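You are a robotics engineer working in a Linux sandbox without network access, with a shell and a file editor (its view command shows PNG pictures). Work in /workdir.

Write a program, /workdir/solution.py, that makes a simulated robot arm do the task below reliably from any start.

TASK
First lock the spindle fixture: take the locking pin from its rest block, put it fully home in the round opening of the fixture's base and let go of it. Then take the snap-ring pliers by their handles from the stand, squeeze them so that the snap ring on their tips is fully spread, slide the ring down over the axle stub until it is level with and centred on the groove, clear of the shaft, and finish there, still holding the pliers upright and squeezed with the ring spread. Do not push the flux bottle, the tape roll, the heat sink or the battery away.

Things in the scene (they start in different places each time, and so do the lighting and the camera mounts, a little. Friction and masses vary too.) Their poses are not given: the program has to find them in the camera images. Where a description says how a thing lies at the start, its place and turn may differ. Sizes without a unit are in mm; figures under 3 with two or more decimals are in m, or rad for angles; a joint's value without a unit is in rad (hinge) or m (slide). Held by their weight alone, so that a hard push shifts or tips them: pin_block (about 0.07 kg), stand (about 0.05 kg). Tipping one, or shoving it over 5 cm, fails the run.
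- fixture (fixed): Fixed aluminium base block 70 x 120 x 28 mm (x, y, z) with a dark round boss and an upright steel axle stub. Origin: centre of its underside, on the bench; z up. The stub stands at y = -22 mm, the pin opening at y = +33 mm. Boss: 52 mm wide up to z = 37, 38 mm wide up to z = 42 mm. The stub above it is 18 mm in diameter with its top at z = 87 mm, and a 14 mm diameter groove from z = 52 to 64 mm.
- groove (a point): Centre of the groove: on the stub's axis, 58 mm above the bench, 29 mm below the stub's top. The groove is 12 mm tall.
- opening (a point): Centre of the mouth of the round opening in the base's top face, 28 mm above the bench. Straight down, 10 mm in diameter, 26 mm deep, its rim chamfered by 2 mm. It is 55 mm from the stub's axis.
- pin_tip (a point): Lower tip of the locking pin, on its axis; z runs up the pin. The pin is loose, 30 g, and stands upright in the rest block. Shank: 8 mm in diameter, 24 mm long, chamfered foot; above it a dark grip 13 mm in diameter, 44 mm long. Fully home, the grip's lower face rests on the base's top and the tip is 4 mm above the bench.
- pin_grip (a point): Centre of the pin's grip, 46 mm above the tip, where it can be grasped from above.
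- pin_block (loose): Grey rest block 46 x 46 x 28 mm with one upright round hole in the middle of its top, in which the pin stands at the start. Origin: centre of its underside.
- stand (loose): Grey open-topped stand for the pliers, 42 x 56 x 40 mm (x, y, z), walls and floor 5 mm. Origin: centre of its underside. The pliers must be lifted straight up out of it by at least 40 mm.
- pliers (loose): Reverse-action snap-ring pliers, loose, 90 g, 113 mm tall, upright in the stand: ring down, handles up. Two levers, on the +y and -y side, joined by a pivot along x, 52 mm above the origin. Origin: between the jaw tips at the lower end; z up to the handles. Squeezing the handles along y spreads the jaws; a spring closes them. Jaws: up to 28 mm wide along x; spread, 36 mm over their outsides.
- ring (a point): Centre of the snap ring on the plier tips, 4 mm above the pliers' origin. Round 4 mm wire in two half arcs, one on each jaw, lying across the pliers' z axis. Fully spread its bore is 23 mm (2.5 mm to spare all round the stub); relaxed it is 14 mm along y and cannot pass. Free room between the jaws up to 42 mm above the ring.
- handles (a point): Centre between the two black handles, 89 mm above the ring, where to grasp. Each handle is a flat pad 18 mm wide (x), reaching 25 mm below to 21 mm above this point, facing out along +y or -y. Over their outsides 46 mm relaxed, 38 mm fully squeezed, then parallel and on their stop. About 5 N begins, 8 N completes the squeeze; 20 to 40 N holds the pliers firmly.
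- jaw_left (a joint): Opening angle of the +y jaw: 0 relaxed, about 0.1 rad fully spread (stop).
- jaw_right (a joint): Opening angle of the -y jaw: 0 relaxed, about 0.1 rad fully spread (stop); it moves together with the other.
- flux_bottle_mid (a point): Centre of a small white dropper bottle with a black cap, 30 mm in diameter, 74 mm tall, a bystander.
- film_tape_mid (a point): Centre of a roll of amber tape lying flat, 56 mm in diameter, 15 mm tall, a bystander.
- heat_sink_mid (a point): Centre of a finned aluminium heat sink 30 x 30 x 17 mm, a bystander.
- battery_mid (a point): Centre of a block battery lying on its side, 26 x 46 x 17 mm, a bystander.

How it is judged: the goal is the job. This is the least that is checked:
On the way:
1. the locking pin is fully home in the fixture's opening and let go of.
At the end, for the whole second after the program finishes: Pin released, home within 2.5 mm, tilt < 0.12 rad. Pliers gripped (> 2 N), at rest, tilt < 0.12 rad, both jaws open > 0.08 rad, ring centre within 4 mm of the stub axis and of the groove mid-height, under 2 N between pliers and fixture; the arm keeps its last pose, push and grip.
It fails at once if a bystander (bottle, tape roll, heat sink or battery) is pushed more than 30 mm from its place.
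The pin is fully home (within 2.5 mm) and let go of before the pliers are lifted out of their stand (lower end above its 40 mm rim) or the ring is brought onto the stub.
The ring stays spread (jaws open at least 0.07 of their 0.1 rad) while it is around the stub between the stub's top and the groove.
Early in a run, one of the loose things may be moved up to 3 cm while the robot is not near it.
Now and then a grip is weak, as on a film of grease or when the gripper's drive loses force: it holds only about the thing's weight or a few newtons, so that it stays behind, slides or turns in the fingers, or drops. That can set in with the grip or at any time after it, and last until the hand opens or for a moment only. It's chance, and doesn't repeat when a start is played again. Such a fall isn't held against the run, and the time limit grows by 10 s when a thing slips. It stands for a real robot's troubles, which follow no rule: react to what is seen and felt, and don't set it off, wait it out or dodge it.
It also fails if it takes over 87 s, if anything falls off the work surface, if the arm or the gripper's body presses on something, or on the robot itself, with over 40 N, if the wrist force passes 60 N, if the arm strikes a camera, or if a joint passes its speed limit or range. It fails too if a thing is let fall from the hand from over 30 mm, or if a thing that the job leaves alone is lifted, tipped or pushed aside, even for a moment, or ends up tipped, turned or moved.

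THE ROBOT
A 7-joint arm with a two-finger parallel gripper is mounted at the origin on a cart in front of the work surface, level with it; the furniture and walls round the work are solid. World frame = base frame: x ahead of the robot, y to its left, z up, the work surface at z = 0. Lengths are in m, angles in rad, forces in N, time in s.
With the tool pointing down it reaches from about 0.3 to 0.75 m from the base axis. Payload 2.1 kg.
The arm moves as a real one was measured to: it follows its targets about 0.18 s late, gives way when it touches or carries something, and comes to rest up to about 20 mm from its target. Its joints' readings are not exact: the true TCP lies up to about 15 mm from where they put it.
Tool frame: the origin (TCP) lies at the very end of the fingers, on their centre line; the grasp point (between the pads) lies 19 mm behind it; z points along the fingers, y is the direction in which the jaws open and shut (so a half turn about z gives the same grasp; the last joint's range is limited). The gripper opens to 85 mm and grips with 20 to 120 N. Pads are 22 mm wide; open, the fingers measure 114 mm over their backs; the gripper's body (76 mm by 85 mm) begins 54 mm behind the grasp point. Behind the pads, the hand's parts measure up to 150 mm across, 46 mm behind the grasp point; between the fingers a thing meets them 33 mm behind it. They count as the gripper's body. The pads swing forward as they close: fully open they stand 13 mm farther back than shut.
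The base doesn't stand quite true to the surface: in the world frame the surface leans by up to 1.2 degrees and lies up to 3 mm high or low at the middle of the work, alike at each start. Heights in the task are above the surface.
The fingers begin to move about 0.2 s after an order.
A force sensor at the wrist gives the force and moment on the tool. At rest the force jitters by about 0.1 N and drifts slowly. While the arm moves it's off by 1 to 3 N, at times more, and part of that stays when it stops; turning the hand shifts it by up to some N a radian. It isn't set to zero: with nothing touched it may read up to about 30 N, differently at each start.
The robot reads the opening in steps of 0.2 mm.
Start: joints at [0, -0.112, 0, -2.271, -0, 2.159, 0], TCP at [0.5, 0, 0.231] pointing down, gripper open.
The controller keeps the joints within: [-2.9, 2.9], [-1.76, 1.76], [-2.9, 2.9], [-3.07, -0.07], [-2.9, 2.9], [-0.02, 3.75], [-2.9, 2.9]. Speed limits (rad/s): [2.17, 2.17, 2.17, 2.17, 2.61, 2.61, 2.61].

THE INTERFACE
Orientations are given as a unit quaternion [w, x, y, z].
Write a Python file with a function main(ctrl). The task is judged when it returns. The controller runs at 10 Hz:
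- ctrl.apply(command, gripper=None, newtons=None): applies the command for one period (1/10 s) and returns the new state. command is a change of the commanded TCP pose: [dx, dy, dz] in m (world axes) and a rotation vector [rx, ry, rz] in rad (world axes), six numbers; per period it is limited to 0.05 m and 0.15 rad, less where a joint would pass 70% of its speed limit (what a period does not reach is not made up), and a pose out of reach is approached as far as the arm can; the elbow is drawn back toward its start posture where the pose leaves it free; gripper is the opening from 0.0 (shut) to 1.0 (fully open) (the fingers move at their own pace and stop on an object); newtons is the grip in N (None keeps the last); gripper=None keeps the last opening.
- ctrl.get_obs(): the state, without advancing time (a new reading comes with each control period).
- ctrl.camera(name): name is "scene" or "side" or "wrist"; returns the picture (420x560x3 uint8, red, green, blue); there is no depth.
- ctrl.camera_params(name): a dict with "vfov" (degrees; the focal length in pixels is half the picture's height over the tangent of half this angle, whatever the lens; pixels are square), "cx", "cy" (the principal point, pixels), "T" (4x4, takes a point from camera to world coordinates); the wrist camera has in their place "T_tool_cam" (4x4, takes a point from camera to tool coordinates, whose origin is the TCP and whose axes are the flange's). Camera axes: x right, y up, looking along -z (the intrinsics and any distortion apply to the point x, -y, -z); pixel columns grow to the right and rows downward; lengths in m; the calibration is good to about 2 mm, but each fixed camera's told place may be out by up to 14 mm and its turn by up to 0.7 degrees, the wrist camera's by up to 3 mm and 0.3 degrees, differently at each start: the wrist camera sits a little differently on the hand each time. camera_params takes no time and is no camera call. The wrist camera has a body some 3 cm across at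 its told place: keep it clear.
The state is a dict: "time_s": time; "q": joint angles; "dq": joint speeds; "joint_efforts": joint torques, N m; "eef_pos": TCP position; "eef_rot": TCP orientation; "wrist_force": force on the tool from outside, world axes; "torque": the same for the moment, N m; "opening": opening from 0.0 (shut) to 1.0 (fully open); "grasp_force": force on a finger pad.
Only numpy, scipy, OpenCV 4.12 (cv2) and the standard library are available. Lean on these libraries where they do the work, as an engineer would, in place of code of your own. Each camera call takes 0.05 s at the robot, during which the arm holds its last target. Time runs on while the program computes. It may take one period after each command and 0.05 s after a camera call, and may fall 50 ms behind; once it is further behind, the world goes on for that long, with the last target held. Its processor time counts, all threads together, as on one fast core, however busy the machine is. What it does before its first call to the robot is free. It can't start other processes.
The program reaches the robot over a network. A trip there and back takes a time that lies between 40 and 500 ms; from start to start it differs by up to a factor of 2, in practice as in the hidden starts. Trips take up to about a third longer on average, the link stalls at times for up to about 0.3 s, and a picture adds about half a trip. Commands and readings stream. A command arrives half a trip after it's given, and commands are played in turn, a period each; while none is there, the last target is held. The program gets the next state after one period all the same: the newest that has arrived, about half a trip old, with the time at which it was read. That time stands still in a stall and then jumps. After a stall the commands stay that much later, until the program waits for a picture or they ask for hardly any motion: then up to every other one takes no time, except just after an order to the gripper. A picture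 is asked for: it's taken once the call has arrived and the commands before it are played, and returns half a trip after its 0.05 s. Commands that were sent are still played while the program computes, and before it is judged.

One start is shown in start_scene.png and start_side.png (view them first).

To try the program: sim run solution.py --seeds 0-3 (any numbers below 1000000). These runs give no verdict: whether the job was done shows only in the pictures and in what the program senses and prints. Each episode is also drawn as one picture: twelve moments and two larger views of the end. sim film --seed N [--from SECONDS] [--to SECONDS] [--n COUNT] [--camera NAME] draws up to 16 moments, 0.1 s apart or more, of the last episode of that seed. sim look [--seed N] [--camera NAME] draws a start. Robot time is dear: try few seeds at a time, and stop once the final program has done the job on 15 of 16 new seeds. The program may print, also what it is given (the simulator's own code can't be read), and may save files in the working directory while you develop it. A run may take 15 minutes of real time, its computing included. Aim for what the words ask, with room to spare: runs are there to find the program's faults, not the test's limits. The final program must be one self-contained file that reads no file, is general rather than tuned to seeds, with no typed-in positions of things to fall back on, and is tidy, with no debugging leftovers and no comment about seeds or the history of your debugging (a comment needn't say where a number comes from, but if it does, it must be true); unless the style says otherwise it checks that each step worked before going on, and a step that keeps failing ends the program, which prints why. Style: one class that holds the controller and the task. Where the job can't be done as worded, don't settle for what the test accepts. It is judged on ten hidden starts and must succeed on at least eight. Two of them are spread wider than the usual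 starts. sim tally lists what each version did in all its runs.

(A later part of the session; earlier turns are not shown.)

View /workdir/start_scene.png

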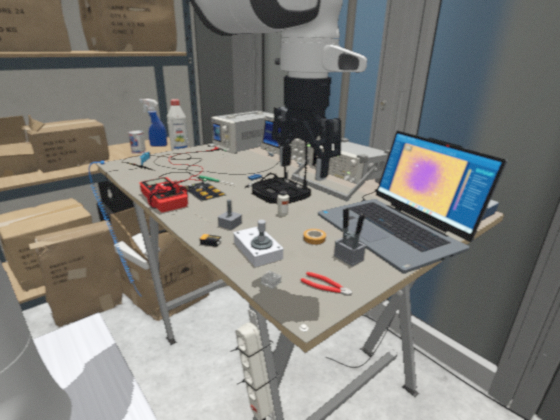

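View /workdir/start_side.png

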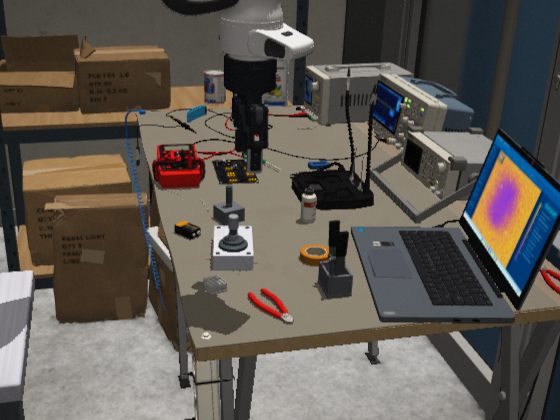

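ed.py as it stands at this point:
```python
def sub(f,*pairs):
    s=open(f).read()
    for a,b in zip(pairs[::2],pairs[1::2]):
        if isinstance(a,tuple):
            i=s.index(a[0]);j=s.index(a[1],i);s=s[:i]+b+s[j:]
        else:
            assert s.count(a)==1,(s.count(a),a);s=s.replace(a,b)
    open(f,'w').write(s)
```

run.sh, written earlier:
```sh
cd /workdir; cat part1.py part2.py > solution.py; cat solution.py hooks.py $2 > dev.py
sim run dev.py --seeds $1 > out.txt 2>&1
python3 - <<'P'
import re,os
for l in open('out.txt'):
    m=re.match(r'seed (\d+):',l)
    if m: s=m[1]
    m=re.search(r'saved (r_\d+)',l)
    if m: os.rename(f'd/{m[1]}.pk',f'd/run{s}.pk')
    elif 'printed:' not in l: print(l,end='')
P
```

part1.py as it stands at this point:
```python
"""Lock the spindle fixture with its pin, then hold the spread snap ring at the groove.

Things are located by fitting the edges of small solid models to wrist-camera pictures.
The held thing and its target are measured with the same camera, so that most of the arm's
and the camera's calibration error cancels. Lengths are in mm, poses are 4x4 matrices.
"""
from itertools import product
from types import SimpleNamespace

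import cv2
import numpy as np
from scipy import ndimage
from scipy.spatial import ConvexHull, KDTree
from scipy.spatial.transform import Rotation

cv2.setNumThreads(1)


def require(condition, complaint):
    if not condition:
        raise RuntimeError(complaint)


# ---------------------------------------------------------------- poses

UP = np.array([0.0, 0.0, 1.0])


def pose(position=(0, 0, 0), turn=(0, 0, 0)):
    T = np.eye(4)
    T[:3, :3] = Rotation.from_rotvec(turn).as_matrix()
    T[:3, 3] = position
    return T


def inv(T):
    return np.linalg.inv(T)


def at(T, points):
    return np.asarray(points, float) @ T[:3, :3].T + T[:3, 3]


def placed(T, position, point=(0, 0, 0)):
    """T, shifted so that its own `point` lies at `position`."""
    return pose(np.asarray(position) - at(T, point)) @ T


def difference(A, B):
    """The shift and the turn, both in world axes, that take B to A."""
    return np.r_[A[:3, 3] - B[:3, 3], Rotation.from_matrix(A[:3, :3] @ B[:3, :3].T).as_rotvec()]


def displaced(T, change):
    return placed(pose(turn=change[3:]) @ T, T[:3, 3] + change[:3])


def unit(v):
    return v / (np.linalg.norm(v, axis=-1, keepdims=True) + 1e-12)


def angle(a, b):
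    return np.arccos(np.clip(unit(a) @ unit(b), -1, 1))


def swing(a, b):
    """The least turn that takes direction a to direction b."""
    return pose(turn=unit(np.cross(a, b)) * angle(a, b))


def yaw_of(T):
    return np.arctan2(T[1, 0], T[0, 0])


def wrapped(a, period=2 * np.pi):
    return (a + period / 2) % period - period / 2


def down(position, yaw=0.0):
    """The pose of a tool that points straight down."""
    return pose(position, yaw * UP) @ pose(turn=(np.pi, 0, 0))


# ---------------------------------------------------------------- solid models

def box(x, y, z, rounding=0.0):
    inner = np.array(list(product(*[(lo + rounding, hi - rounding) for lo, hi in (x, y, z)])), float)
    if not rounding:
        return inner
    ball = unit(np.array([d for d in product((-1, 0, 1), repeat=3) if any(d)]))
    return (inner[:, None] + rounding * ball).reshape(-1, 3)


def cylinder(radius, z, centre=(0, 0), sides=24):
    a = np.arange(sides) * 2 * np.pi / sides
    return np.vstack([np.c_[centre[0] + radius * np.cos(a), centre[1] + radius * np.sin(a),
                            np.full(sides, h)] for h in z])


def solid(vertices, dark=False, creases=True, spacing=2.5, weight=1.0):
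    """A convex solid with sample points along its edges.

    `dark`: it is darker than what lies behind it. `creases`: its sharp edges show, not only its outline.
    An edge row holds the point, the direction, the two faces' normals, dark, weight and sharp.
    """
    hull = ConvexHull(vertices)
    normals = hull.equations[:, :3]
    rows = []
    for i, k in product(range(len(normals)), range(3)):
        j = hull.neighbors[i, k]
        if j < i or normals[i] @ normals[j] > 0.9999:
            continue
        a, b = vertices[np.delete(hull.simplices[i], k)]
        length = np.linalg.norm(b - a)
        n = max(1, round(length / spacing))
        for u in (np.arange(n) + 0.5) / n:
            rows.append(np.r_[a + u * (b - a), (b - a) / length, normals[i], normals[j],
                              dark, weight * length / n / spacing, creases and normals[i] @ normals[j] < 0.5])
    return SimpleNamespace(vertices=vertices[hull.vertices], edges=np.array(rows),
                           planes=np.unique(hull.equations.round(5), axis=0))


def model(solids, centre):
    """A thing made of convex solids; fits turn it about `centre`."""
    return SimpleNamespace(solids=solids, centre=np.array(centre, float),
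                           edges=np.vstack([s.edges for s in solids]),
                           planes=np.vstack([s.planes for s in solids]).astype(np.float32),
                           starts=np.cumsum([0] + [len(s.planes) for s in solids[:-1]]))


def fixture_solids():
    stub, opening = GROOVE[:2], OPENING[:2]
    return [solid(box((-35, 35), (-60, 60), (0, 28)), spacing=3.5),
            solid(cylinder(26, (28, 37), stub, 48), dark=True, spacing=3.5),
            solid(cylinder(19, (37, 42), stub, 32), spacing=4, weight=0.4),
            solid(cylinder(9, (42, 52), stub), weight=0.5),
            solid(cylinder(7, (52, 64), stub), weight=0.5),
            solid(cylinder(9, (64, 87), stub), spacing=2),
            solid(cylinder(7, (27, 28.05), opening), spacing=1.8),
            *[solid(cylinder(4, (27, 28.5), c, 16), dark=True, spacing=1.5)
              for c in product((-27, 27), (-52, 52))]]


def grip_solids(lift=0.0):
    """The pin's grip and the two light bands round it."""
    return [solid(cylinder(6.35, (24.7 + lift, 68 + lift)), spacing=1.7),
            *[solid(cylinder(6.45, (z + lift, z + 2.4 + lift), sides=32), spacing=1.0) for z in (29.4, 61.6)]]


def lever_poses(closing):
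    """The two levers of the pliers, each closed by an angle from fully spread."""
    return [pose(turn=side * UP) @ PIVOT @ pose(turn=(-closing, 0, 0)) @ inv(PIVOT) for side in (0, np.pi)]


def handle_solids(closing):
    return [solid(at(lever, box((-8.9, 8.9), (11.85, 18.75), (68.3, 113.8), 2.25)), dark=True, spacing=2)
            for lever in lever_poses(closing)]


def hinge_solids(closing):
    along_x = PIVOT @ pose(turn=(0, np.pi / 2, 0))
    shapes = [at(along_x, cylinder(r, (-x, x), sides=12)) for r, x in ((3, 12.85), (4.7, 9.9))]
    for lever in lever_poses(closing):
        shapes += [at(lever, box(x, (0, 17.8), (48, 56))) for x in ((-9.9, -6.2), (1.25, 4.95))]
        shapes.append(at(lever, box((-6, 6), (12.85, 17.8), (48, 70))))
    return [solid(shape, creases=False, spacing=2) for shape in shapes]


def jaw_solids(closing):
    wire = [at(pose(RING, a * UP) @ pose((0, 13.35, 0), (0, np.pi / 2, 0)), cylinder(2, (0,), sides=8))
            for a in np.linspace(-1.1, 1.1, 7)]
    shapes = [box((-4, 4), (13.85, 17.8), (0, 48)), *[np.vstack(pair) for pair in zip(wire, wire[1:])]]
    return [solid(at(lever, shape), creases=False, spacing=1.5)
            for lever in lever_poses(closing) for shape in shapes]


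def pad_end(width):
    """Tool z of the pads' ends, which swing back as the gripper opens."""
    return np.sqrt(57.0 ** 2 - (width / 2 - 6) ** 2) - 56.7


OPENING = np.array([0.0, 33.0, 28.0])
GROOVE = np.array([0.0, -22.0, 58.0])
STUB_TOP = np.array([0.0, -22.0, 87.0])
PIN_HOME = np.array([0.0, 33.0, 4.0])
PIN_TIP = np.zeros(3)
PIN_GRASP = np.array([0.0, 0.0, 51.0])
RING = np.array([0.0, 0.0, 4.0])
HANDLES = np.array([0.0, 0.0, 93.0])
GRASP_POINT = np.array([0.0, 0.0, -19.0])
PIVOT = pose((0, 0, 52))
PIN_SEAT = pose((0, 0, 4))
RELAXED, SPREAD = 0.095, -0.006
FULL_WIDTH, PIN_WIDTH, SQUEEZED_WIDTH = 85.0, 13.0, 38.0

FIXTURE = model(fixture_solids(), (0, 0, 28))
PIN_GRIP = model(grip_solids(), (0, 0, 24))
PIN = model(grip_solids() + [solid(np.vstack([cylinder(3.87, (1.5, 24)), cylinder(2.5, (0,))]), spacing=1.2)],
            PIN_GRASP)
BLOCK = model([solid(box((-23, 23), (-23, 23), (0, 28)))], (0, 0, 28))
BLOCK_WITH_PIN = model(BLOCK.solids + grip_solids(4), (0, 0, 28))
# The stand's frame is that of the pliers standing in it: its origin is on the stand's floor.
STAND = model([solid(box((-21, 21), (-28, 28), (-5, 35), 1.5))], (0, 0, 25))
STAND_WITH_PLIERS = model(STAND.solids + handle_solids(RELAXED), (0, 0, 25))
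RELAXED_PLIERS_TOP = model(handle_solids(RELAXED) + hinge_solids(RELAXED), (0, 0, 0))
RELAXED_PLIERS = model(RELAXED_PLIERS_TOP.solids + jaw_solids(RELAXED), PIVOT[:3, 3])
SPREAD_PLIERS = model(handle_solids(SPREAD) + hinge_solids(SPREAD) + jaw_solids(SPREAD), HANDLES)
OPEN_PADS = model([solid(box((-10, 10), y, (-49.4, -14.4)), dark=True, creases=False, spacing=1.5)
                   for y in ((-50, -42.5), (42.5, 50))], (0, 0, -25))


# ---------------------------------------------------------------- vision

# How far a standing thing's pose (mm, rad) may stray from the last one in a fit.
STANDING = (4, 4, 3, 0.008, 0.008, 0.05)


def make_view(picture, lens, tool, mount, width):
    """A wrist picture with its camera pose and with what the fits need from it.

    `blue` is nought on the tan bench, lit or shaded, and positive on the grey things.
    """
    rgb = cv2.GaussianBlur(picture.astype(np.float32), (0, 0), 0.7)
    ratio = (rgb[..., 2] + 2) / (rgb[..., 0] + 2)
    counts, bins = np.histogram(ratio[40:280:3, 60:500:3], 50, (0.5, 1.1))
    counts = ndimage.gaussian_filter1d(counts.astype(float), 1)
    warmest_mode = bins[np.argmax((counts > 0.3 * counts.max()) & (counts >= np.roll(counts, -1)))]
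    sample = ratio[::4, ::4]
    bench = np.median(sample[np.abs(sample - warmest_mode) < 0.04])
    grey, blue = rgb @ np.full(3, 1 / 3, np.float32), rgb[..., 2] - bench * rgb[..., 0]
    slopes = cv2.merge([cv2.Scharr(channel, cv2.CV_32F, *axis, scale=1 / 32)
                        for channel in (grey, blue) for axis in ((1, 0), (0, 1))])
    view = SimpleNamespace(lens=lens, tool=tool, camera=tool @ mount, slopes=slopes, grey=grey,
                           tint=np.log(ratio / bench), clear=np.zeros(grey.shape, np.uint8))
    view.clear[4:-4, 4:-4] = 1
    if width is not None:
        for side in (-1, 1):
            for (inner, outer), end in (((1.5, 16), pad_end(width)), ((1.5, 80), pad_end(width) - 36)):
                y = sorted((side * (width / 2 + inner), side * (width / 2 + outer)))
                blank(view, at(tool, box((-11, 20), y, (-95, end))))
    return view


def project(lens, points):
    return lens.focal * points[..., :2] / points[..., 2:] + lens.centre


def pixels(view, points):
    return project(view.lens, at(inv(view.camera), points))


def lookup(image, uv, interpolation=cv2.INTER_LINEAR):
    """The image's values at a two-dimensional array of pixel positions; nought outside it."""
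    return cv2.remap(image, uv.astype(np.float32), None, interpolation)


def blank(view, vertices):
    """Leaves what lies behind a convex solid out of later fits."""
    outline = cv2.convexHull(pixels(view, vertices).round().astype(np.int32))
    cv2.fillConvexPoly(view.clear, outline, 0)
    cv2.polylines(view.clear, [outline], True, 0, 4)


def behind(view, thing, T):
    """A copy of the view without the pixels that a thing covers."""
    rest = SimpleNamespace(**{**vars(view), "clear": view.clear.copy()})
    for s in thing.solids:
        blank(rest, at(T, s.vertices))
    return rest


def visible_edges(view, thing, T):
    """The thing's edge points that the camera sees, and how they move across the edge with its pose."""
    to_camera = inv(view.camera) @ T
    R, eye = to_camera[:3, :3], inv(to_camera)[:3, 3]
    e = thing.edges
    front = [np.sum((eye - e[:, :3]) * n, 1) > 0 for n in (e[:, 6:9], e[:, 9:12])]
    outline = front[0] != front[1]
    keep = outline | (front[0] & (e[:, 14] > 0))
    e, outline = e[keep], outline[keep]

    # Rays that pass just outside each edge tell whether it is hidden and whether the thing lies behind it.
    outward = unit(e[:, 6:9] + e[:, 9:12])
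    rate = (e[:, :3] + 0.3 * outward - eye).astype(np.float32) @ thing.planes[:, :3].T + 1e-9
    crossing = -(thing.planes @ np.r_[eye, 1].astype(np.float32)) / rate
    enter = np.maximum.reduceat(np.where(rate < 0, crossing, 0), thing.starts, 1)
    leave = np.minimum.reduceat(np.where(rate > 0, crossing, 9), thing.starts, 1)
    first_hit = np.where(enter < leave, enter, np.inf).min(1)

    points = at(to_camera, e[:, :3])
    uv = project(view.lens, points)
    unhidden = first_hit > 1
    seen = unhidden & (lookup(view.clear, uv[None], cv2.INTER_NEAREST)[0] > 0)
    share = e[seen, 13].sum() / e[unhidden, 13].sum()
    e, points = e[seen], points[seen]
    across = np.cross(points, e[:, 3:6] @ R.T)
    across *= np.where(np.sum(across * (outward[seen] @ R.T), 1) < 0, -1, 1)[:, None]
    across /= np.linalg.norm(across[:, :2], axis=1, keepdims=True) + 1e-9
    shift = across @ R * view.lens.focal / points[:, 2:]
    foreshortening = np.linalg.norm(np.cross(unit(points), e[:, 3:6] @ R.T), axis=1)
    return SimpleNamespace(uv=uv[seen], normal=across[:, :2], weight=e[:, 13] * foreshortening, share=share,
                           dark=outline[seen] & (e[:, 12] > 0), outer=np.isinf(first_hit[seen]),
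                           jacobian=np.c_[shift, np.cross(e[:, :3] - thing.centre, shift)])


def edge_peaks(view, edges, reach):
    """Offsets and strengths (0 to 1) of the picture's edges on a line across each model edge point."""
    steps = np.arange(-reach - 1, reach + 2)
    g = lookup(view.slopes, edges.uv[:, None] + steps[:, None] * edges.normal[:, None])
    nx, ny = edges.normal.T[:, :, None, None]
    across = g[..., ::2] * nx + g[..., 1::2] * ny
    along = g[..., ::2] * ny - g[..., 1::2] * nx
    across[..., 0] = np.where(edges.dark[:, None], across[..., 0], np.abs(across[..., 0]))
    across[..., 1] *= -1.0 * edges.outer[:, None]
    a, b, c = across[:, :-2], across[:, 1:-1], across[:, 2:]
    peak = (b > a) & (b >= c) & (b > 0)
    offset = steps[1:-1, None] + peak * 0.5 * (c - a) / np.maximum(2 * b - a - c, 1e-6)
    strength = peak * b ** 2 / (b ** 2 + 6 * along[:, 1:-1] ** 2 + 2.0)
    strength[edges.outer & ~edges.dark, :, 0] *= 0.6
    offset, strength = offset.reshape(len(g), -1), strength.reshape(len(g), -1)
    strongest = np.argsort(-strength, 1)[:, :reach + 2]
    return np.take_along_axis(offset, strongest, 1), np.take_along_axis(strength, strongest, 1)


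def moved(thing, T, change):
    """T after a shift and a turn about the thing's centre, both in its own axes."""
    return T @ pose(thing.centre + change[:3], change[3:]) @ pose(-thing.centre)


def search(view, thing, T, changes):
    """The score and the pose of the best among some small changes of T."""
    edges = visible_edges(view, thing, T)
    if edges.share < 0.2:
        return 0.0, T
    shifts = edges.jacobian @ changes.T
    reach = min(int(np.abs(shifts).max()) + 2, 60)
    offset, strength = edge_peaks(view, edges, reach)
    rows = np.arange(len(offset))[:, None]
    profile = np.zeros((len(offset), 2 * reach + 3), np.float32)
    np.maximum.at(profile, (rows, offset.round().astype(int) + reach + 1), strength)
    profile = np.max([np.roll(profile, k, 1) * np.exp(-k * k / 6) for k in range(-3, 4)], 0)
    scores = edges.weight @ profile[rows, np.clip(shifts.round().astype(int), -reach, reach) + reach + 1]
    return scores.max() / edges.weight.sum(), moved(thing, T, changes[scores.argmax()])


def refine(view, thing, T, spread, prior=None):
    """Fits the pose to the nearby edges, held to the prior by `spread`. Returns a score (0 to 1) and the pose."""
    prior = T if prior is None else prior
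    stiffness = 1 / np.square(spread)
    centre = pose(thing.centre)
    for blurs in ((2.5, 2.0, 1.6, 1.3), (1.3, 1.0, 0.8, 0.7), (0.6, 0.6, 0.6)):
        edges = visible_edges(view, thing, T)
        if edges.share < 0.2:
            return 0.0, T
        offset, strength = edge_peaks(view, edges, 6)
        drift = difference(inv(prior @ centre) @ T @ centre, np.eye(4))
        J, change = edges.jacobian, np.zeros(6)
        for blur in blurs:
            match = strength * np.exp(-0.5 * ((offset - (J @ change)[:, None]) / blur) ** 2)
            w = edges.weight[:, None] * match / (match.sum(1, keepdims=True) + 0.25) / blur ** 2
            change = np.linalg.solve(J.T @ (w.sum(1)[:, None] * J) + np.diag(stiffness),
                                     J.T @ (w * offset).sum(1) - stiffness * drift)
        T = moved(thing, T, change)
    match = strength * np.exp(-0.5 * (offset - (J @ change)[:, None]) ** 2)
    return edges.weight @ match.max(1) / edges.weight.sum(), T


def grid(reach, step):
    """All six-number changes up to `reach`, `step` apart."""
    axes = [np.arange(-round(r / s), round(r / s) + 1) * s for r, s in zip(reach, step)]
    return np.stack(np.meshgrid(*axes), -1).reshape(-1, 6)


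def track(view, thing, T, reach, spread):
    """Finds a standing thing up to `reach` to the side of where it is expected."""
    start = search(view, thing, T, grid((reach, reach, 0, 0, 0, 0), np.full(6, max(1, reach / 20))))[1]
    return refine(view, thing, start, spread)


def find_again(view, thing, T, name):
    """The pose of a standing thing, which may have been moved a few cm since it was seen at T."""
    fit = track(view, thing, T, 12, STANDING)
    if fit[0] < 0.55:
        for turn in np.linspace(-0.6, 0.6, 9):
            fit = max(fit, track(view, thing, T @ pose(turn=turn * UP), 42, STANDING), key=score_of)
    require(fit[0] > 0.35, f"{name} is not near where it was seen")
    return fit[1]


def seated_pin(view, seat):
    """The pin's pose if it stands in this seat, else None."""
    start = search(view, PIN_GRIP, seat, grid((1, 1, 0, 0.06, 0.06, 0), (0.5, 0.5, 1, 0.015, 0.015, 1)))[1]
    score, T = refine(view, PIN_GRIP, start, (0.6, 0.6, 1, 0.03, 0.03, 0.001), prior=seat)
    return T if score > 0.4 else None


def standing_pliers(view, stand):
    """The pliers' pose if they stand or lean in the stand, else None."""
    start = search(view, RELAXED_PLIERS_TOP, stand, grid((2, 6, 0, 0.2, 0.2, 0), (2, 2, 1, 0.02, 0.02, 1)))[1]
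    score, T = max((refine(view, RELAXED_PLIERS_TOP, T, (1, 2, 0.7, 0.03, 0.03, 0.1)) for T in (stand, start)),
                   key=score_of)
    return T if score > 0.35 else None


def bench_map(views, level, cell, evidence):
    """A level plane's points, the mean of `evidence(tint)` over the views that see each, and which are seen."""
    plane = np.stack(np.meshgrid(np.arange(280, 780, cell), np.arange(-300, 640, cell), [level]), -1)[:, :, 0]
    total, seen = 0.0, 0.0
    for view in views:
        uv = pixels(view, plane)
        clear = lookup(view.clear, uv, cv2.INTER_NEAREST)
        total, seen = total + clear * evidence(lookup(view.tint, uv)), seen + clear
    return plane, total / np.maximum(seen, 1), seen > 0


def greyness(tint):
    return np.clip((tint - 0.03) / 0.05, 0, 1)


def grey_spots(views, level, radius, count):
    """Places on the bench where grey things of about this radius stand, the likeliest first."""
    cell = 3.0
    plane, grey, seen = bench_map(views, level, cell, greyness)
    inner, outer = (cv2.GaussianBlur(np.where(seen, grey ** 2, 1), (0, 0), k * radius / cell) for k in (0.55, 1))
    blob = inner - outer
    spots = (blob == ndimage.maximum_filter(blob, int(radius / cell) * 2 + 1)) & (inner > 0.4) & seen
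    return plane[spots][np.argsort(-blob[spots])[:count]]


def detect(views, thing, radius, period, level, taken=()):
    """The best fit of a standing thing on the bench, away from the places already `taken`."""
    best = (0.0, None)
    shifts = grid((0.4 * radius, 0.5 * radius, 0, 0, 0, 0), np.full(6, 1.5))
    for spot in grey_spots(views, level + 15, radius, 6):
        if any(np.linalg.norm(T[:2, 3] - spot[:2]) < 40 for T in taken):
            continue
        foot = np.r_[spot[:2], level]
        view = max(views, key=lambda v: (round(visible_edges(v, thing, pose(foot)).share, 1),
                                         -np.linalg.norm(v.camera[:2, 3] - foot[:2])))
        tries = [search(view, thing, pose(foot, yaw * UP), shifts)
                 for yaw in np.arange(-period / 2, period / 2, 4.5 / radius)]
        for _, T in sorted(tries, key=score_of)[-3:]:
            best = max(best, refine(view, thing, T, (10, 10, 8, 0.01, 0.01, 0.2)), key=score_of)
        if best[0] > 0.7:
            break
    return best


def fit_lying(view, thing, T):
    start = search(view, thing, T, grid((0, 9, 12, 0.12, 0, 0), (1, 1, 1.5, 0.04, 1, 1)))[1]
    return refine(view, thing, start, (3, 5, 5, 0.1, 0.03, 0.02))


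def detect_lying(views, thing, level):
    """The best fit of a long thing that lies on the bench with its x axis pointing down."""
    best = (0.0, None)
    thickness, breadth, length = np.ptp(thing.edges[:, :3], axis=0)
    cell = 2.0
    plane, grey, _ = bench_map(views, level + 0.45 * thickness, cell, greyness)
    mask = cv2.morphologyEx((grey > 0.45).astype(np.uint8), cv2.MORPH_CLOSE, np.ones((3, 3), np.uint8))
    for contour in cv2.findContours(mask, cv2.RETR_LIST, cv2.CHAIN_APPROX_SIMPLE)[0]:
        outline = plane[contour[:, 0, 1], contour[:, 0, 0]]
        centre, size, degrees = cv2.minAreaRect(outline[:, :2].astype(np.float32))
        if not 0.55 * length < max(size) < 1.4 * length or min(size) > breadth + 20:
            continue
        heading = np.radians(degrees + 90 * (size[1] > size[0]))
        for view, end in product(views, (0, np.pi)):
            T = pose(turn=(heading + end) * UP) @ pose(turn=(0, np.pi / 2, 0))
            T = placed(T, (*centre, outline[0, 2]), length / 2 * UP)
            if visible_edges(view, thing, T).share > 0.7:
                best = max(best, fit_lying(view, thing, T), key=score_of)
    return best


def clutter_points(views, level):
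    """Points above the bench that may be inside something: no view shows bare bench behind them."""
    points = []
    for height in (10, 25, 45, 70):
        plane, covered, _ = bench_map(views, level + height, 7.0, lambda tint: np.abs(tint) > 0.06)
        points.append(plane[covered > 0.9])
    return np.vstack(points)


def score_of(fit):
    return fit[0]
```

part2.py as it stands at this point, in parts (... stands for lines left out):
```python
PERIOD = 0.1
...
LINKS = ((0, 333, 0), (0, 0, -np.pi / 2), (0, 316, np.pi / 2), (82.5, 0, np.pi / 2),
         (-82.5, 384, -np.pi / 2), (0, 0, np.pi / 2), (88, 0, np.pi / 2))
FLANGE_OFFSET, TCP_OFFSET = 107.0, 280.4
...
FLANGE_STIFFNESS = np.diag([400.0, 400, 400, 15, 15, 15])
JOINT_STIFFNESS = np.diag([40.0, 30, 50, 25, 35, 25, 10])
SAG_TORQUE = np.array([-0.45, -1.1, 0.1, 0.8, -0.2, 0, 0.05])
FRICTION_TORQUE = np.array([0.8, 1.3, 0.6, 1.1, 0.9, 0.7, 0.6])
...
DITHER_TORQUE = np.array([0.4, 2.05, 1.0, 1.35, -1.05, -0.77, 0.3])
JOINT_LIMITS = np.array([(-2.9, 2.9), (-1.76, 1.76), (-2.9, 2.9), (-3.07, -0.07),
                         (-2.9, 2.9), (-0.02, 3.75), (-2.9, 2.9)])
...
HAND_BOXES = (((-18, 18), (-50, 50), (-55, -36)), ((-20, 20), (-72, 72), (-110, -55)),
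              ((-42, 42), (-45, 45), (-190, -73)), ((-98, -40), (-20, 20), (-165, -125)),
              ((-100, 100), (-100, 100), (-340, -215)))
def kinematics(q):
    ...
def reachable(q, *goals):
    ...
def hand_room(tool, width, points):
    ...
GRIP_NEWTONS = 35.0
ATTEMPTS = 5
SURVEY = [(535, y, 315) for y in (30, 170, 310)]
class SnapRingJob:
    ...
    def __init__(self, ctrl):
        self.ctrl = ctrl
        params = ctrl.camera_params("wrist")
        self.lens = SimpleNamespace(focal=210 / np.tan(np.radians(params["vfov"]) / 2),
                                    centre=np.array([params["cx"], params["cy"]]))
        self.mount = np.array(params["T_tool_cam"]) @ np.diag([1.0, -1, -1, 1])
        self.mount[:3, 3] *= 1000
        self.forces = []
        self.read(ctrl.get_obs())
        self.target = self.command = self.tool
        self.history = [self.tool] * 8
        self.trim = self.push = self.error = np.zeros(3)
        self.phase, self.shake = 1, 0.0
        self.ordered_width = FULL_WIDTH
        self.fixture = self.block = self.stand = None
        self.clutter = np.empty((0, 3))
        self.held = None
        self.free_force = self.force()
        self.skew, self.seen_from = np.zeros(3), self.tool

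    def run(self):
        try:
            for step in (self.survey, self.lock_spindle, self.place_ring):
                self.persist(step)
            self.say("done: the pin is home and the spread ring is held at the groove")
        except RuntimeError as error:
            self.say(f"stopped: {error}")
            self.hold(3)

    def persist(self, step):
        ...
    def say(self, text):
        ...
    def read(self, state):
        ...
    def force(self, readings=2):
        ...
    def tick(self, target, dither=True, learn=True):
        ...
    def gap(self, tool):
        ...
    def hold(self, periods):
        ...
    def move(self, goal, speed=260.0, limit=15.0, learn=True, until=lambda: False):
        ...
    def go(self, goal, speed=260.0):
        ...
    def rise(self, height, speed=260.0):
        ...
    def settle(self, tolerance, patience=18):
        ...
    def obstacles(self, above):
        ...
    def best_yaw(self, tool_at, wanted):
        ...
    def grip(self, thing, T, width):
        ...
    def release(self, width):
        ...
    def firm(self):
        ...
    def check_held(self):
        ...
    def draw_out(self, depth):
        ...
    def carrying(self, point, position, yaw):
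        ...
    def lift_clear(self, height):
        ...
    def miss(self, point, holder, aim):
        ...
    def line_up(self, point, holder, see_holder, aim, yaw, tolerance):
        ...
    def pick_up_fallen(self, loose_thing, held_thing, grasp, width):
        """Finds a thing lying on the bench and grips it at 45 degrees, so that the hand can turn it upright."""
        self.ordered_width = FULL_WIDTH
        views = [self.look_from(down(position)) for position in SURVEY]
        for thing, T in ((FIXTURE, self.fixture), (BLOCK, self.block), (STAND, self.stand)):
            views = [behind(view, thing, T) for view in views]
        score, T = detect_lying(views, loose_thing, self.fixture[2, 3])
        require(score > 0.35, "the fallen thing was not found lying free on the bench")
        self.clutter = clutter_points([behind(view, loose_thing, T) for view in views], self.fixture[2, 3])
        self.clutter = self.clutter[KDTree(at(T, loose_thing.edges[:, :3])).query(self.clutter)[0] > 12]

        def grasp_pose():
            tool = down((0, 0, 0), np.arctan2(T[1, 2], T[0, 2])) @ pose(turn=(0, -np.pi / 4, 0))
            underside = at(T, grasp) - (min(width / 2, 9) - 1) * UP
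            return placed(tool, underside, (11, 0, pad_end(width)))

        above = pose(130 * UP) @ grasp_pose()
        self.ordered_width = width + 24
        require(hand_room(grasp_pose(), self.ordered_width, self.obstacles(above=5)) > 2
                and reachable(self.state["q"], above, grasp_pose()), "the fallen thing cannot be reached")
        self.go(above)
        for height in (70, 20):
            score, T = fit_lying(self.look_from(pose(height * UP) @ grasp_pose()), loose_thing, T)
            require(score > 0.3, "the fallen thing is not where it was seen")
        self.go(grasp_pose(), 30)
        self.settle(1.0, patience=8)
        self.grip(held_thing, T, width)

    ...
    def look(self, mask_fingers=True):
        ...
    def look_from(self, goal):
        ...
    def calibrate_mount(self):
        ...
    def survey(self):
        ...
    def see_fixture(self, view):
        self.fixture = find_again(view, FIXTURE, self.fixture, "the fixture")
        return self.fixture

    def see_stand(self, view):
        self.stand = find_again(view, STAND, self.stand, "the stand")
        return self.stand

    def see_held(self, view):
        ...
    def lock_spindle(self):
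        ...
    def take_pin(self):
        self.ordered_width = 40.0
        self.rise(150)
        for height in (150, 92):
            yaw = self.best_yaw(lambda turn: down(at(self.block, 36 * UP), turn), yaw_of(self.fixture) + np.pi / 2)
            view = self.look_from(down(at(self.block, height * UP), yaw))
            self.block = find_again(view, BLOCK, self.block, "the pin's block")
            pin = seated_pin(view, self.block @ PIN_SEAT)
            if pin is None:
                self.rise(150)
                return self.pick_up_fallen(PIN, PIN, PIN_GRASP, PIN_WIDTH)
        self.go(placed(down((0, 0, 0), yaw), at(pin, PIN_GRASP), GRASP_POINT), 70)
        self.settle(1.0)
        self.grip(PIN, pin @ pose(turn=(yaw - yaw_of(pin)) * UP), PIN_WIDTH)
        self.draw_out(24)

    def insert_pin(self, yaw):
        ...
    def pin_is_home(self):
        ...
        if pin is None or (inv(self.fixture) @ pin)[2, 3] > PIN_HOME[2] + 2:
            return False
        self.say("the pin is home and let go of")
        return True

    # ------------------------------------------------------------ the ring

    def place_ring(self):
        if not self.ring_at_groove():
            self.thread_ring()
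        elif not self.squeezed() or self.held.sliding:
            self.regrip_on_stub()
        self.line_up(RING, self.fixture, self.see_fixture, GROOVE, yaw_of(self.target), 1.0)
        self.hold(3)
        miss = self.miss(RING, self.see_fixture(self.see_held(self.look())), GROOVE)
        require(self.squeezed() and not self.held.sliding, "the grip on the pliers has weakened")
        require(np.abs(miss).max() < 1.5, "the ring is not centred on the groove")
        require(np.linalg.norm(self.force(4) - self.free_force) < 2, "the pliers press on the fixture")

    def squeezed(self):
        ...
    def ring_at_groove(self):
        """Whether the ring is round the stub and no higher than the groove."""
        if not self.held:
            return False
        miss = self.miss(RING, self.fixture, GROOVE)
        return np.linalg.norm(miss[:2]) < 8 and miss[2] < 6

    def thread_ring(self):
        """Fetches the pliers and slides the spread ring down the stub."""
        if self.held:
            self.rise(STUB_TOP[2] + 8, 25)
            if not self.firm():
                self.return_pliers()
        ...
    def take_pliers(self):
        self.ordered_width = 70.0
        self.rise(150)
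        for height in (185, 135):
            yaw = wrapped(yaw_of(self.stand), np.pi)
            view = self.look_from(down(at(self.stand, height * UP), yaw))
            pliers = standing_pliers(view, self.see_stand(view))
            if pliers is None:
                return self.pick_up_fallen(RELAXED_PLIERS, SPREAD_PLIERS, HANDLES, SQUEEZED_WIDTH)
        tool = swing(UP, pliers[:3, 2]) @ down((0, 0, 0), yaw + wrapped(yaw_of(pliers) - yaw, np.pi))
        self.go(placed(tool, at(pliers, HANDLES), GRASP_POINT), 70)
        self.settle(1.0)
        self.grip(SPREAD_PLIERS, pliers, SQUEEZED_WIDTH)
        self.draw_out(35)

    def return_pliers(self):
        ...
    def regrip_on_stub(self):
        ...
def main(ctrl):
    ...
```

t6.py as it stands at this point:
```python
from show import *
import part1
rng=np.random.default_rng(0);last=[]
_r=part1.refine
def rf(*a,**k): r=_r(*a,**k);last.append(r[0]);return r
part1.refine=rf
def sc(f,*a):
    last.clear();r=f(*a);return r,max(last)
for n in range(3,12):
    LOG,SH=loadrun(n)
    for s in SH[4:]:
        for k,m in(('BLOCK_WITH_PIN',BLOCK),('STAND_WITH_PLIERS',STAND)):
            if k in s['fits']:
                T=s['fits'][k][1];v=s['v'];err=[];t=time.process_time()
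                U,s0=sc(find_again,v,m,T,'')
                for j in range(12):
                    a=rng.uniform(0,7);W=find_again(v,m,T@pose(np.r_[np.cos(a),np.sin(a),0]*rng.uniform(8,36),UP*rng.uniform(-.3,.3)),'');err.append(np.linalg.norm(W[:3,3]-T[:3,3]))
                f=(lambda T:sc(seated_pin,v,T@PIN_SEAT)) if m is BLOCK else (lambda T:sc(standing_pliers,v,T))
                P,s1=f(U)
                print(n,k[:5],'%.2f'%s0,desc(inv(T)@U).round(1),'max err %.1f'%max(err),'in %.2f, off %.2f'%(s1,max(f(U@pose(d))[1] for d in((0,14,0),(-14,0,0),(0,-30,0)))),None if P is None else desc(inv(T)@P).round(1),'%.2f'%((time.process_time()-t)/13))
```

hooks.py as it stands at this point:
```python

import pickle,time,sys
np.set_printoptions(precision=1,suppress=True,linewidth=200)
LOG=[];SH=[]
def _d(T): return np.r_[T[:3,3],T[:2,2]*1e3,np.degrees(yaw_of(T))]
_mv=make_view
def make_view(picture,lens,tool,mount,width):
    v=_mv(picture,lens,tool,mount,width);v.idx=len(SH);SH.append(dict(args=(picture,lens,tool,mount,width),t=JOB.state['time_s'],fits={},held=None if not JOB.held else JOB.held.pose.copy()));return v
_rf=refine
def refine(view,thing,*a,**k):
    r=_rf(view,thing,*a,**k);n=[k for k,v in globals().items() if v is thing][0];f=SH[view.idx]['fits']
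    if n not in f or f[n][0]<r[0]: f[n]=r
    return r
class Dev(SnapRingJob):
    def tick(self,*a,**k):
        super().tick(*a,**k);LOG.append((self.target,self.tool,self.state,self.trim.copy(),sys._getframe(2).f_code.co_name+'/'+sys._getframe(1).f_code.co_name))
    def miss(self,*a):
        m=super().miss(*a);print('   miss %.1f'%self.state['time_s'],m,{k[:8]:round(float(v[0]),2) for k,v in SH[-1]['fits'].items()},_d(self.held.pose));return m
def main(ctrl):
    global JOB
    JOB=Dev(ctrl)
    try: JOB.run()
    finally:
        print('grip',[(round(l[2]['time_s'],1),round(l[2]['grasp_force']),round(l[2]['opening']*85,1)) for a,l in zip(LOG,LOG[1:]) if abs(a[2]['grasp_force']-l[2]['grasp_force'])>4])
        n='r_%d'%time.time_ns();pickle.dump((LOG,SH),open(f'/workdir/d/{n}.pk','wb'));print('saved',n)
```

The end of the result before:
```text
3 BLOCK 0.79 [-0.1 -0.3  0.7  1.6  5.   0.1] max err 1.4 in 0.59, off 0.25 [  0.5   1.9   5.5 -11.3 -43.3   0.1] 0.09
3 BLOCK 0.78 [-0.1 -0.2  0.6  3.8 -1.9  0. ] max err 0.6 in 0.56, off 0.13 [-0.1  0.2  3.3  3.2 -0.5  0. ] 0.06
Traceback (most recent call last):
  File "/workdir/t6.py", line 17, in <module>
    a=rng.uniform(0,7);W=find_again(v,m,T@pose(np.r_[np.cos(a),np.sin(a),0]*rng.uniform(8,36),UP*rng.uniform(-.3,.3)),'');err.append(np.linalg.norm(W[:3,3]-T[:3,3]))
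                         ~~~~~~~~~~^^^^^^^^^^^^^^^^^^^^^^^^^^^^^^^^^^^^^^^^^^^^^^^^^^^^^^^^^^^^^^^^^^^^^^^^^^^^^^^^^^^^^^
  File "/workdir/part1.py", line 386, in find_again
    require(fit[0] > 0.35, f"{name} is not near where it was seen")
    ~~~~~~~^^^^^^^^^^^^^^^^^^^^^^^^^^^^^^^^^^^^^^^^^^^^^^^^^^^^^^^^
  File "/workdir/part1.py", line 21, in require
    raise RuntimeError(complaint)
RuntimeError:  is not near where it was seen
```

```bash
cd /workdir; python3 - <<'E'
from ed import sub
sub('part1.py',('def find_again','    require(fit[0] > 0.35'),'''def find_again(view, things, T, name):
    """The pose of a standing thing, in any of its guises, which may have been moved since it was seen at T."""
    fit = max((track(view, thing, T, 12, STANDING) for thing in things), key=score_of)
    if fit[0] < 0.55:
        shifts = grid((44, 44, 0, 0, 0, 0), np.full(6, 1.5))
        for thing, turn in product(things, np.linspace(-0.6, 0.6, 13)):
            start = search(view, thing, T @ pose(turn=turn * UP), shifts)[1]
            fit = max(fit, track(view, thing, start, 5, STANDING), key=score_of)
''','+ 2, 60)','+ 2, 90)')
sub('part2.py','view, FIXTURE, self.fixture, "','view, [FIXTURE], self.fixture, "','find_again(view, STAND,','find_again(view, [STAND_WITH_PLIERS, STAND],','find_again(view, BLOCK,','find_again(view, [BLOCK],')
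sub('t6.py',"(('BLOCK_WITH_PIN',BLOCK),('STAND_WITH_PLIERS',STAND))","(('BLOCK_WITH_PIN',[BLOCK]),('STAND_WITH_PLIERS',[STAND_WITH_PLIERS,STAND]))",'m is BLOCK','m[0] is BLOCK','part1.refine=rf','part1.refine=rf;part1.require=lambda *a:0')
E
python3 t6.py
```

```text
3 BLOCK 0.79 [-0.1 -0.3  0.7  1.6  5.   0.1] max err 1.4 in 0.59, off 0.25 [  0.5   1.9   5.5 -11.3 -43.3   0.1] 0.19
3 BLOCK 0.78 [-0.1 -0.2  0.6  3.8 -1.9  0. ] max err 0.7 in 0.56, off 0.13 [-0.1  0.2  3.3  3.2 -0.5  0. ] 0.16
3 STAND 0.80 [-0.3 -0.   1.7 -2.7 -0.4  0. ] max err 23.2 in 0.58, off 0.58 [-0.   0.4  2.6 -8.6 -4.7 -0.7] 0.49
3 STAND 0.80 [-0.4  0.   1.6 -3.3 -1.2 -0.1] max err 1.8 in 0.61, off 0.42 [-0.1  0.4  2.1 -8.2 -4.5 -0.8] 0.43
4 BLOCK 0.87 [-0.  -0.2  0.6 -3.7 -2.6  0. ] max err 0.9 in 0.58, off 0.23 [  0.6   1.2   4.7  -9.9 -21.3   0. ] 0.12
4 BLOCK 0.76 [-0.2 -0.2  0.9 -1.9 -4.9 -0.1] max err 1.3 in 0.57, off 0.21 [ 0.   0.5  3.8 -1.1 -9.  -0.1] 0.13
4 STAND 0.78 [-0.3 -0.   1.6 -2.6 -0.2  0. ] max err 1.6 in 0.52, off 0.36 [ 0.  -0.8  2.5 -8.6  6.6  0.3] 0.42
4 STAND 0.80 [-0.4 -0.1  1.5 -3.2  0.   0.1] max err 1.6 in 0.57, off 0.31 [-0.3 -0.8  2.  -5.2  6.8  0.4] 0.50
5 BLOCK 0.90 [-0.  -0.1  0.3  0.  -5.2  0. ] max err 0.4 in 0.54, off 0.26 [  0.2   1.6   4.6  -4.8 -29.5   0. ] 0.15
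5 BLOCK 0.84 [ 0.  -0.1  0.4 -0.5 -4.2  0. ] max err 0.4 in 0.61, off 0.24 [ 0.   0.6  3.1  0.2 -2.1  0. ] 0.12
5 STAND 0.76 [-0.   0.   0.  -0.1 -0.2  0. ] max err 0.1 in 0.53, off 0.27 [ 0.3  0.2  0.8 -4.6 -2.7  0.3] 0.47
5 STAND 0.76 [-0.   0.   0.   0.  -0.1  0. ] max err 0.1 in 0.57, off 0.26 [ 0.1  0.2  0.5 -2.9 -2.2  0.1] 0.39
6 BLOCK 0.88 [-0.  -0.2  0.7 -2.3 -3.6 -0. ] max err 0.9 in 0.58, off 0.27 [  0.3   1.6   4.5  -5.3 -26.2  -0. ] 0.16
6 BLOCK 0.86 [-0.1 -0.3  1.  -4.7 -3.8 -0.1] max err 7.5 in 0.61, off 0.16 [-0.1  0.3  3.5  1.7 -1.2 -0.1] 0.15
6 STAND 0.82 [ 0.   0.  -0.1  0.1 -0.1  0. ] max err 1.9 in 0.53, off 0.39 [ 0.2  0.5  0.7 -3.7 -6.   0.3] 0.34
6 STAND 0.80 [-0.   0.   0.  -0.  -0.1  0. ] max err 0.0 in 0.57, off 0.32 [ 0.1  0.6  0.5 -2.5 -6.1  0.1] 0.35
7 BLOCK 0.84 [-0.1 -0.1  0.3 -0.8 -0.4 -0. ] max err 0.4 in 0.59, off 0.16 [  1.2   1.1   4.2 -19.4 -19.   -0. ] 0.18
7 BLOCK 0.79 [-0.1 -0.1  0.4 -1.8 -0.8 -0. ] max err 0.4 in 0.59, off 0.21 [ 0.2  0.2  3.2  1.5 -0.1 -0. ] 0.11
7 STAND 0.79 [ 0.   0.  -0.1  0.1 -0.1  0. ] max err 2.1 in 0.55, off 0.53 [ 0.4  0.2  0.7 -5.8 -2.2 -0.4] 0.32
7 STAND 0.82 [-0.  0.  0. -0. -0. -0.] max err 9.4 in 0.59, off 0.47 [ 0.2  0.3  0.5 -3.6 -2.6 -0.3] 0.43
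8 BLOCK 0.92 [-0.  -0.1  0.4 -2.5 -0.6 -0. ] max err 0.5 in 0.58, off 0.29 [  0.5   1.6   4.5  -8.3 -26.9  -0. ] 0.14
8 BLOCK 0.89 [-0.  -0.1  0.3 -0.8 -0.4  0. ] max err 0.3 in 0.62, off 0.25 [ 0.3  0.4  3.5 -3.4 -2.3  0. ] 0.13
8 STAND 0.78 [-0.   0.   0.2 -0.5 -0.6  0. ] max err 1.1 in 0.54, off 0.31 [-0.1  0.2  1.  -2.3 -3.   0.6] 0.34
8 STAND 0.81 [ 0.  0. -0. -0. -0. -0.] max err 2.1 in 0.60, off 0.30 [ 0.1  0.3  0.6 -2.8 -3.4  0.5] 0.36
9 BLOCK 0.77 [-0.2 -0.2  0.5  3.2 -1.8  0. ] max err 0.6 in 0.57, off 0.16 [  0.8   1.5   4.4 -14.2 -24.    0. ] 0.19
9 BLOCK 0.73 [-0.1 -0.1  0.3  0.4 -1.8  0. ] max err 0.4 in 0.60, off 0.14 [ 0.3  0.4  3.2 -2.  -1.3  0. ] 0.12
9 STAND 0.72 [-0.   0.   0.1 -0.1 -0.   0. ] max err 2.9 in 0.51, off 0.37 [ 0.4 -0.5  1.  -6.9  5.  -0.3] 0.35
9 STAND 0.74 [-0.  -0.   0.   0.   0.3  0. ] max err 0.1 in 0.55, off 0.26 [-0.1 -0.3  0.6 -1.5  3.  -0.3] 0.43
10 BLOCK 0.83 [-0.2 -0.1  0.7 -1.9  1.  -0. ] max err 1.1 in 0.61, off 0.14 [  1.3   0.8   4.6 -25.  -16.   -0. ] 0.14
10 BLOCK 0.81 [-0.1 -0.1  0.4 -0.8  0.7 -0. ] max err 0.4 in 0.61, off 0.14 [ 0.5  0.2  3.5 -4.7 -1.9 -0. ] 0.15
10 STAND 0.81 [-0.   0.   0.1 -0.4 -0.3  0. ] max err 2.2 in 0.58, off 0.29 [ 0.  -0.7  0.9 -3.5  7.  -0.5] 0.23
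10 STAND 0.80 [ 0.   0.   0.  -0.2 -0.  -0. ] max err 0.0 in 0.61, off 0.32 [ 0.2 -0.8  0.5 -4.1  8.7 -0.6] 0.44
11 BLOCK 0.90 [-0.1 -0.3  0.9 -0.4 -1.7  0. ] max err 0.9 in 0.58, off 0.24 [  0.4   1.4   4.3  -5.2 -19.8   0. ] 0.14
11 BLOCK 0.87 [-0.1 -0.1  0.5 -0.5 -1.8  0. ] max err 0.6 in 0.61, off 0.23 [0.1 0.3 3.  0.3 1.8 0. ] 0.18
11 STAND 0.81 [-0.  -0.   0.1  0.2  0.1  0. ] max err 0.2 in 0.54, off 0.45 [ 0.5  0.2  0.9 -6.5 -3.2  0.8] 0.40
11 STAND 0.82 [-0.   0.   0.   0.  -0.1  0. ] max err 1.8 in 0.59, off 0.34 [ 0.4  0.2  0.4 -6.1 -2.6  0.5] 0.37
```

```bash
cd /workdir; python3 - <<'E'
from ed import sub
sub('part1.py','def find_again(view, things, T, name):','def find_again(view, things, T, name, convincing=0.67):','if fit[0] < 0.55:','if fit[0] < convincing:')
sub('part2.py','"the fixture")','"the fixture", convincing=0.5)',
'''            pin = seated_pin(view, self.block @ PIN_SEAT)
            if pin is None:
                self.rise(150)
                return self''','''        pin = seated_pin(view, self.block @ PIN_SEAT)
        if pin is None:
            return self''','''            pliers = standing_pliers(view, self.see_stand(view))
            if pliers is None:
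                return''','''            self.see_stand(view)
        pliers = standing_pliers(view, self.stand)
        if pliers is None:
            return''','''        self.ordered_width = FULL_WIDTH
        views =''','''        self.rise(150)
        self.ordered_width = FULL_WIDTH
        views =''')
sub('hooks.py',"m=super().miss(*a);print(","m=super().miss(*a)\n        if sys._getframe(1).f_code.co_name=='ring_at_groove':return m\n        print(")
E
cat > weak.py <<'E'
# development only: pretend the pad force has dropped, once at each listed stage, until the hand opens
STAGES=[('draw_out',PIN),('regrip',None)] if MODE==0 else [('line_up',SPREAD_PLIERS)] if MODE==1 else [('draw_out',SPREAD_PLIERS)]
FAKE=[False]
def _read(self,s):
    h=getattr(self,'held',None);names=[];f=sys._getframe()
    while f: names.append(f.f_code.co_name);f=f.f_back
    if not h: FAKE[0]=False
    elif STAGES and STAGES[0][0] in names and h.thing is STAGES[0][1]: STAGES.pop(0);FAKE[0]=1
    elif STAGES and STAGES[0][0]=='regrip' and 'line_up' in names and 'place_ring' in names and 'thread_ring' not in names: STAGES.pop(0);FAKE[0]=2
    if FAKE[0]: s={**s,'grasp_force':12.}
    if FAKE[0]==2: s['opening']=40/85
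    SnapRingJob.read(self,s)
Dev.read=_read
E
cat > lay.py <<'E'
# development only: lay the thing down on a free spot, to try the pick-up
DONE=[];VS=[]
_lf=SnapRingJob.look_from
def _look_from(self,g):
    v=_lf(self,g);VS.append(v);return v
Dev.look_from=_look_from
def _do(self,d):
    SnapRingJob.draw_out(self,d)
    if DONE or self.held.thing is not WHAT: return
    DONE.append(1);rng=np.random.default_rng(int(self.fixture[0,3]));lv=self.fixture[2,3]
    C=clutter_points(VS[:3],lv);P=rng.uniform((450,-30),(610,370),(600,2));dist=KDTree(C[:,:2]).query(P)[0];p=P[rng.choice(np.argsort(-dist)[:(30 if WHAT is PIN else 3)])]
    self.rise(135);yaw=rng.uniform(-1.5,1.5);sg=rng.choice((-1,1));L=34 if WHAT is PIN else 55
    lean=sg*np.array([np.cos(yaw),np.sin(yaw),0]);foot=np.r_[p,lv+(4 if WHAT is PIN else 9)]-L*lean
    foot[2]+=-(foot[:2]-self.fixture[:2,3])@self.fixture[:2,2]
    T=placed(swing(UP,UP+.45*lean)@down((0,0,0),yaw),foot,self.held.pose[:3,3]);print('lay',p,np.degrees(np.arctan2(lean[1],lean[0])))
    self.go(pose(130*UP)@T);self.go(T,100);self.settle(2,8);self.release(self.held.width+30);self.hold(4);self.rise(160)
    raise RuntimeError('laid down for the test')
Dev.draw_out=_do
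E
for m in 0 1 2; do (echo MODE=$m; cat weak.py) > w$m.py; done; (echo WHAT=PIN; cat lay.py)>l0.py; (echo WHAT=SPREAD_PLIERS; cat lay.py)>l1.py
bash run.sh 12 w0.py; bash run.sh 13 w1.py; bash run.sh 14-16 l0.py
```

```text
seed 12: ran (62.56 s, 1.08 s of it while the program computed)
  peaks (forces smoothed over 0.04 s; joint_speed as a share of its limit): {'wrist_N': 4.73, 'joint_speed': 0.4}
    [ 14.0 s] lock_spindle: the grip weakened or the thing stuck, so it was set down again
       miss 26.9 [ 1.9 -1.7  0.4] {'PIN': 0.69, 'FIXTURE': 0.71} [-0.2 -0.2 33.7 20.   0.  -1.5]
       miss 28.3 [ 0.   0.  -0.2] {'PIN': 0.68, 'FIXTURE': 0.7} [-0.1 -0.2 33.9 20.3  0.4 -1.9]
       miss 32.6 [-0.4  0.7 -2.9] {'PIN': 0.61, 'FIXTURE': 0.68} [-0.  -0.3 33.9 18.7  2.7 -2.2]
    [ 35.1 s] the pin is home and let go of
       miss 48.6 [ 0.5 -1.1  0.1] {'SPREAD_P': 0.51, 'FIXTURE': 0.82} [-0.  -0.7 80.2  6.9  6.9  0.1]
       miss 49.8 [-0.3 -0.  -0.3] {'SPREAD_P': 0.51, 'FIXTURE': 0.82} [-0.1 -0.7 80.2  7.5  6.8  0.2]
       miss 53.3 [-0.1 -0.2 -0.1] {'SPREAD_P': 0.47, 'FIXTURE': 0.82} [-0.  -0.7 80.3  7.2  6.3  0.3]
       miss 54.1 [ 0.4 -0.7 -0.2] {'SPREAD_P': 0.47, 'FIXTURE': 0.81} [ 0.1 -0.6 80.3  5.5  5.6  0.3]
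    [ 54.1 s] place_ring: the grip on the pliers has weakened
       miss 60.4 [-0.1 -0.1  0.1] {'SPREAD_P': 0.46, 'FIXTURE': 0.82} [-1.  -0.3 74.9 15.1  3.1  0.3]
       miss 61.2 [-0.1 -0.1  0.1] {'SPREAD_P': 0.46, 'FIXTURE': 0.81} [-1.  -0.3 74.9 14.9  3.6  0.2]
    [ 61.2 s] done: the pin is home and the spread ring is held at the groove
    grip [(12.8, 35, 11.9), (12.9, 12, 11.9), (13.5, 35, 11.9), (13.8, 0, 16.7), (19.9, 35, 11.9), (33.0, 0, 14.3), (41.8, 39, 36.1), (52.0, 12, 40.0), (55.6, 39, 36.1), (55.9, 4, 42.0), (56.0, 0, 55.4), (57.6, 5, 39.4), (57.7, 40, 36.3)]
seed 12 drawn, picture: /workdir/pics/film_29_12.png
1 run
seed 13: ran (75.31 s, 1.56 s of it while the program computed)
  peaks (forces smoothed over 0.04 s; joint_speed as a share of its limit): {'wrist_N': 6.13, 'joint_speed': 0.37}
       miss 21.0 [ 1.9 -2.2  0.4] {'PIN': 0.7, 'FIXTURE': 0.69} [ 0.3 -0.3 33.2 14.   3.8 -2.1]
       miss 23.7 [-0.5 -0.5  1. ] {'PIN': 0.7, 'FIXTURE': 0.69} [ 0.3 -0.3 33.2 14.3  3.5 -2.4]
       miss 28.1 [-0.4  0.1 -1.4] {'PIN': 0.61, 'FIXTURE': 0.65} [ 0.3 -0.3 33.  12.4  4.2 -2.6]
    [ 30.9 s] the pin is home and let go of
       miss 45.8 [ 0.4 -0.5 -0.2] {'SPREAD_P': 0.5, 'FIXTURE': 0.78} [-0.9 -1.6 80.4 15.5 15.9 -0.2]
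    [ 45.8 s] place_ring: the grip on the pliers has weakened
       miss 51.9 [-1.   1.1  1.2] {'SPREAD_P': 0.51, 'STAND_WI': 0.63, 'STAND': 0.84} [-0.8 -1.7 80.4 14.4 16.5 -0.2]
       miss 53.8 [-0.8  1.5  1. ] {'SPREAD_P': 0.42} [-0.8 -1.6 80.4 13.4 15.9 -0.1]
       miss 69.4 [-0.   0.  -0.2] {'SPREAD_P': 0.51, 'FIXTURE': 0.77} [-0.2 -1.4 80.9  7.9 13.6 -0.1]
       miss 73.1 [-0.  -0.3 -0.1] {'SPREAD_P': 0.48, 'FIXTURE': 0.78} [-0.4 -1.4 80.7 10.5 14.2  0.2]
       miss 73.9 [ 0.5 -0.8 -0.2] {'SPREAD_P': 0.47, 'FIXTURE': 0.75} [-0.2 -1.3 80.9  9.9 13.6  0. ]
    [ 73.9 s] done: the pin is home and the spread ring is held at the groove
    grip [(14.0, 35, 11.9), (28.5, 15, 12.5), (28.6, 0, 26.4), (37.9, 6, 43.3), (38.0, 38, 36.3), (43.1, 12, 36.3), (53.9, 38, 36.3), (54.2, 28, 36.7), (54.3, 3, 49.5), (61.6, 5, 43.3), (61.7, 40, 36.1)]
seed 13 drawn, picture: /workdir/pics/film_30_13.png
1 run
seed 14: ran (34.83 s, 1.05 s of it while the program computed)
  peaks (forces smoothed over 0.04 s; joint_speed as a share of its limit): {'wrist_N': 6.39, 'joint_speed': 0.53}
    lay [484.  322.6] -108.42653235007782
    [ 21.3 s] lock_spindle: laid down for the test
    [ 32.7 s] lock_spindle: the fallen thing cannot be reached
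    [ 32.7 s] lock_spindle: there is no room for the hand
    [ 32.7 s] lock_spindle: there is no room for the hand
    [ 32.7 s] lock_spindle: there is no room for the hand
    [ 32.7 s] stopped: 5 attempts failed at lock_spindle: there is no room for the hand
    grip [(14.4, 35, 11.9), (19.9, 0, 24.0)]
seed 15: ran (80.01 s, 1.9 s of it while the program computed)
  peaks (forces smoothed over 0.04 s; joint_speed as a share of its limit): {'wrist_N': 4.78, 'joint_speed': 0.7}
    lay [571.4 150.8] 44.684167471034584
    [ 20.1 s] lock_spindle: laid down for the test
       miss 47.4 [3.2 0.6 0. ] {'PIN': 0.64, 'FIXTURE': 0.7} [-29.4  -0.6  32.7 715.4  14.1  -0.2]
       miss 49.8 [ 0.8 -0.5  0.5] {'PIN': 0.63, 'FIXTURE': 0.72} [-29.4  -0.6  32.8 716.1  13.   -0.2]
       miss 53.5 [ 0.8 -0.5  0.5] {'PIN': 0.43, 'FIXTURE': 0.72} [-28.3  -1.   33.7 697.4  25.6   0.1]
    [ 57.0 s] the pin is home and let go of
       miss 71.6 [ 0.5 -0.6 -0.2] {'SPREAD_P': 0.48, 'FIXTURE': 0.78} [-0.9 -1.2 79.9  9.7 12.4 -0. ]
       miss 73.0 [-0.1 -0.   0. ] {'SPREAD_P': 0.48, 'FIXTURE': 0.79} [-1.  -1.3 79.9 10.8 12.9 -0.2]
       miss 76.6 [-1.2  0.2  0. ] {'SPREAD_P': 0.45, 'FIXTURE': 0.77} [-1.  -1.3 79.7  9.6 12.7 -0.1]
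       miss 77.8 [ 0.4 -0.2 -0. ] {'SPREAD_P': 0.45, 'FIXTURE': 0.76} [-0.9 -1.3 79.7  7.7 13.1 -0.1]
       miss 78.6 [ 0.4 -0.3  0. ] {'SPREAD_P': 0.45, 'FIXTURE': 0.76} [-0.9 -1.2 79.7  8.5 12.3 -0. ]
    [ 78.6 s] done: the pin is home and the spread ring is held at the groove
    grip [(13.9, 35, 11.9), (18.7, 0, 13.4), (37.0, 35, 10.6), (54.0, 0, 13.0), (64.5, 6, 39.6), (64.7, 39, 36.1)]
seed 16: ran (65.35 s, 1.27 s of it while the program computed)
  peaks (forces smoothed over 0.04 s; joint_speed as a share of its limit): {'wrist_N': 2.04, 'joint_speed': 0.44}
    [ 15.3 s] lock_spindle: the grip weakened or the thing stuck, so it was set down again
    lay [546.5  13.8] 39.7490709879565
    [ 27.9 s] lock_spindle: laid down for the test
    [ 38.9 s] lock_spindle: the fallen thing cannot be reached
    [ 51.3 s] lock_spindle: the fallen thing cannot be reached
    [ 63.4 s] lock_spindle: the fallen thing cannot be reached
    [ 63.4 s] stopped: 5 attempts failed at lock_spindle: the fallen thing cannot be reached
    grip [(13.7, 35, 11.9), (14.0, 7, 12.8), (15.1, 0, 14.1), (21.5, 35, 11.9), (26.5, 0, 13.4)]
seed 14 drawn, picture: /workdir/pics/film_33_14.png
seed 15 drawn, picture: /workdir/pics/film_33_15.png
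seed 16 drawn, picture: /workdir/pics/film_33_16.png
3 run
```

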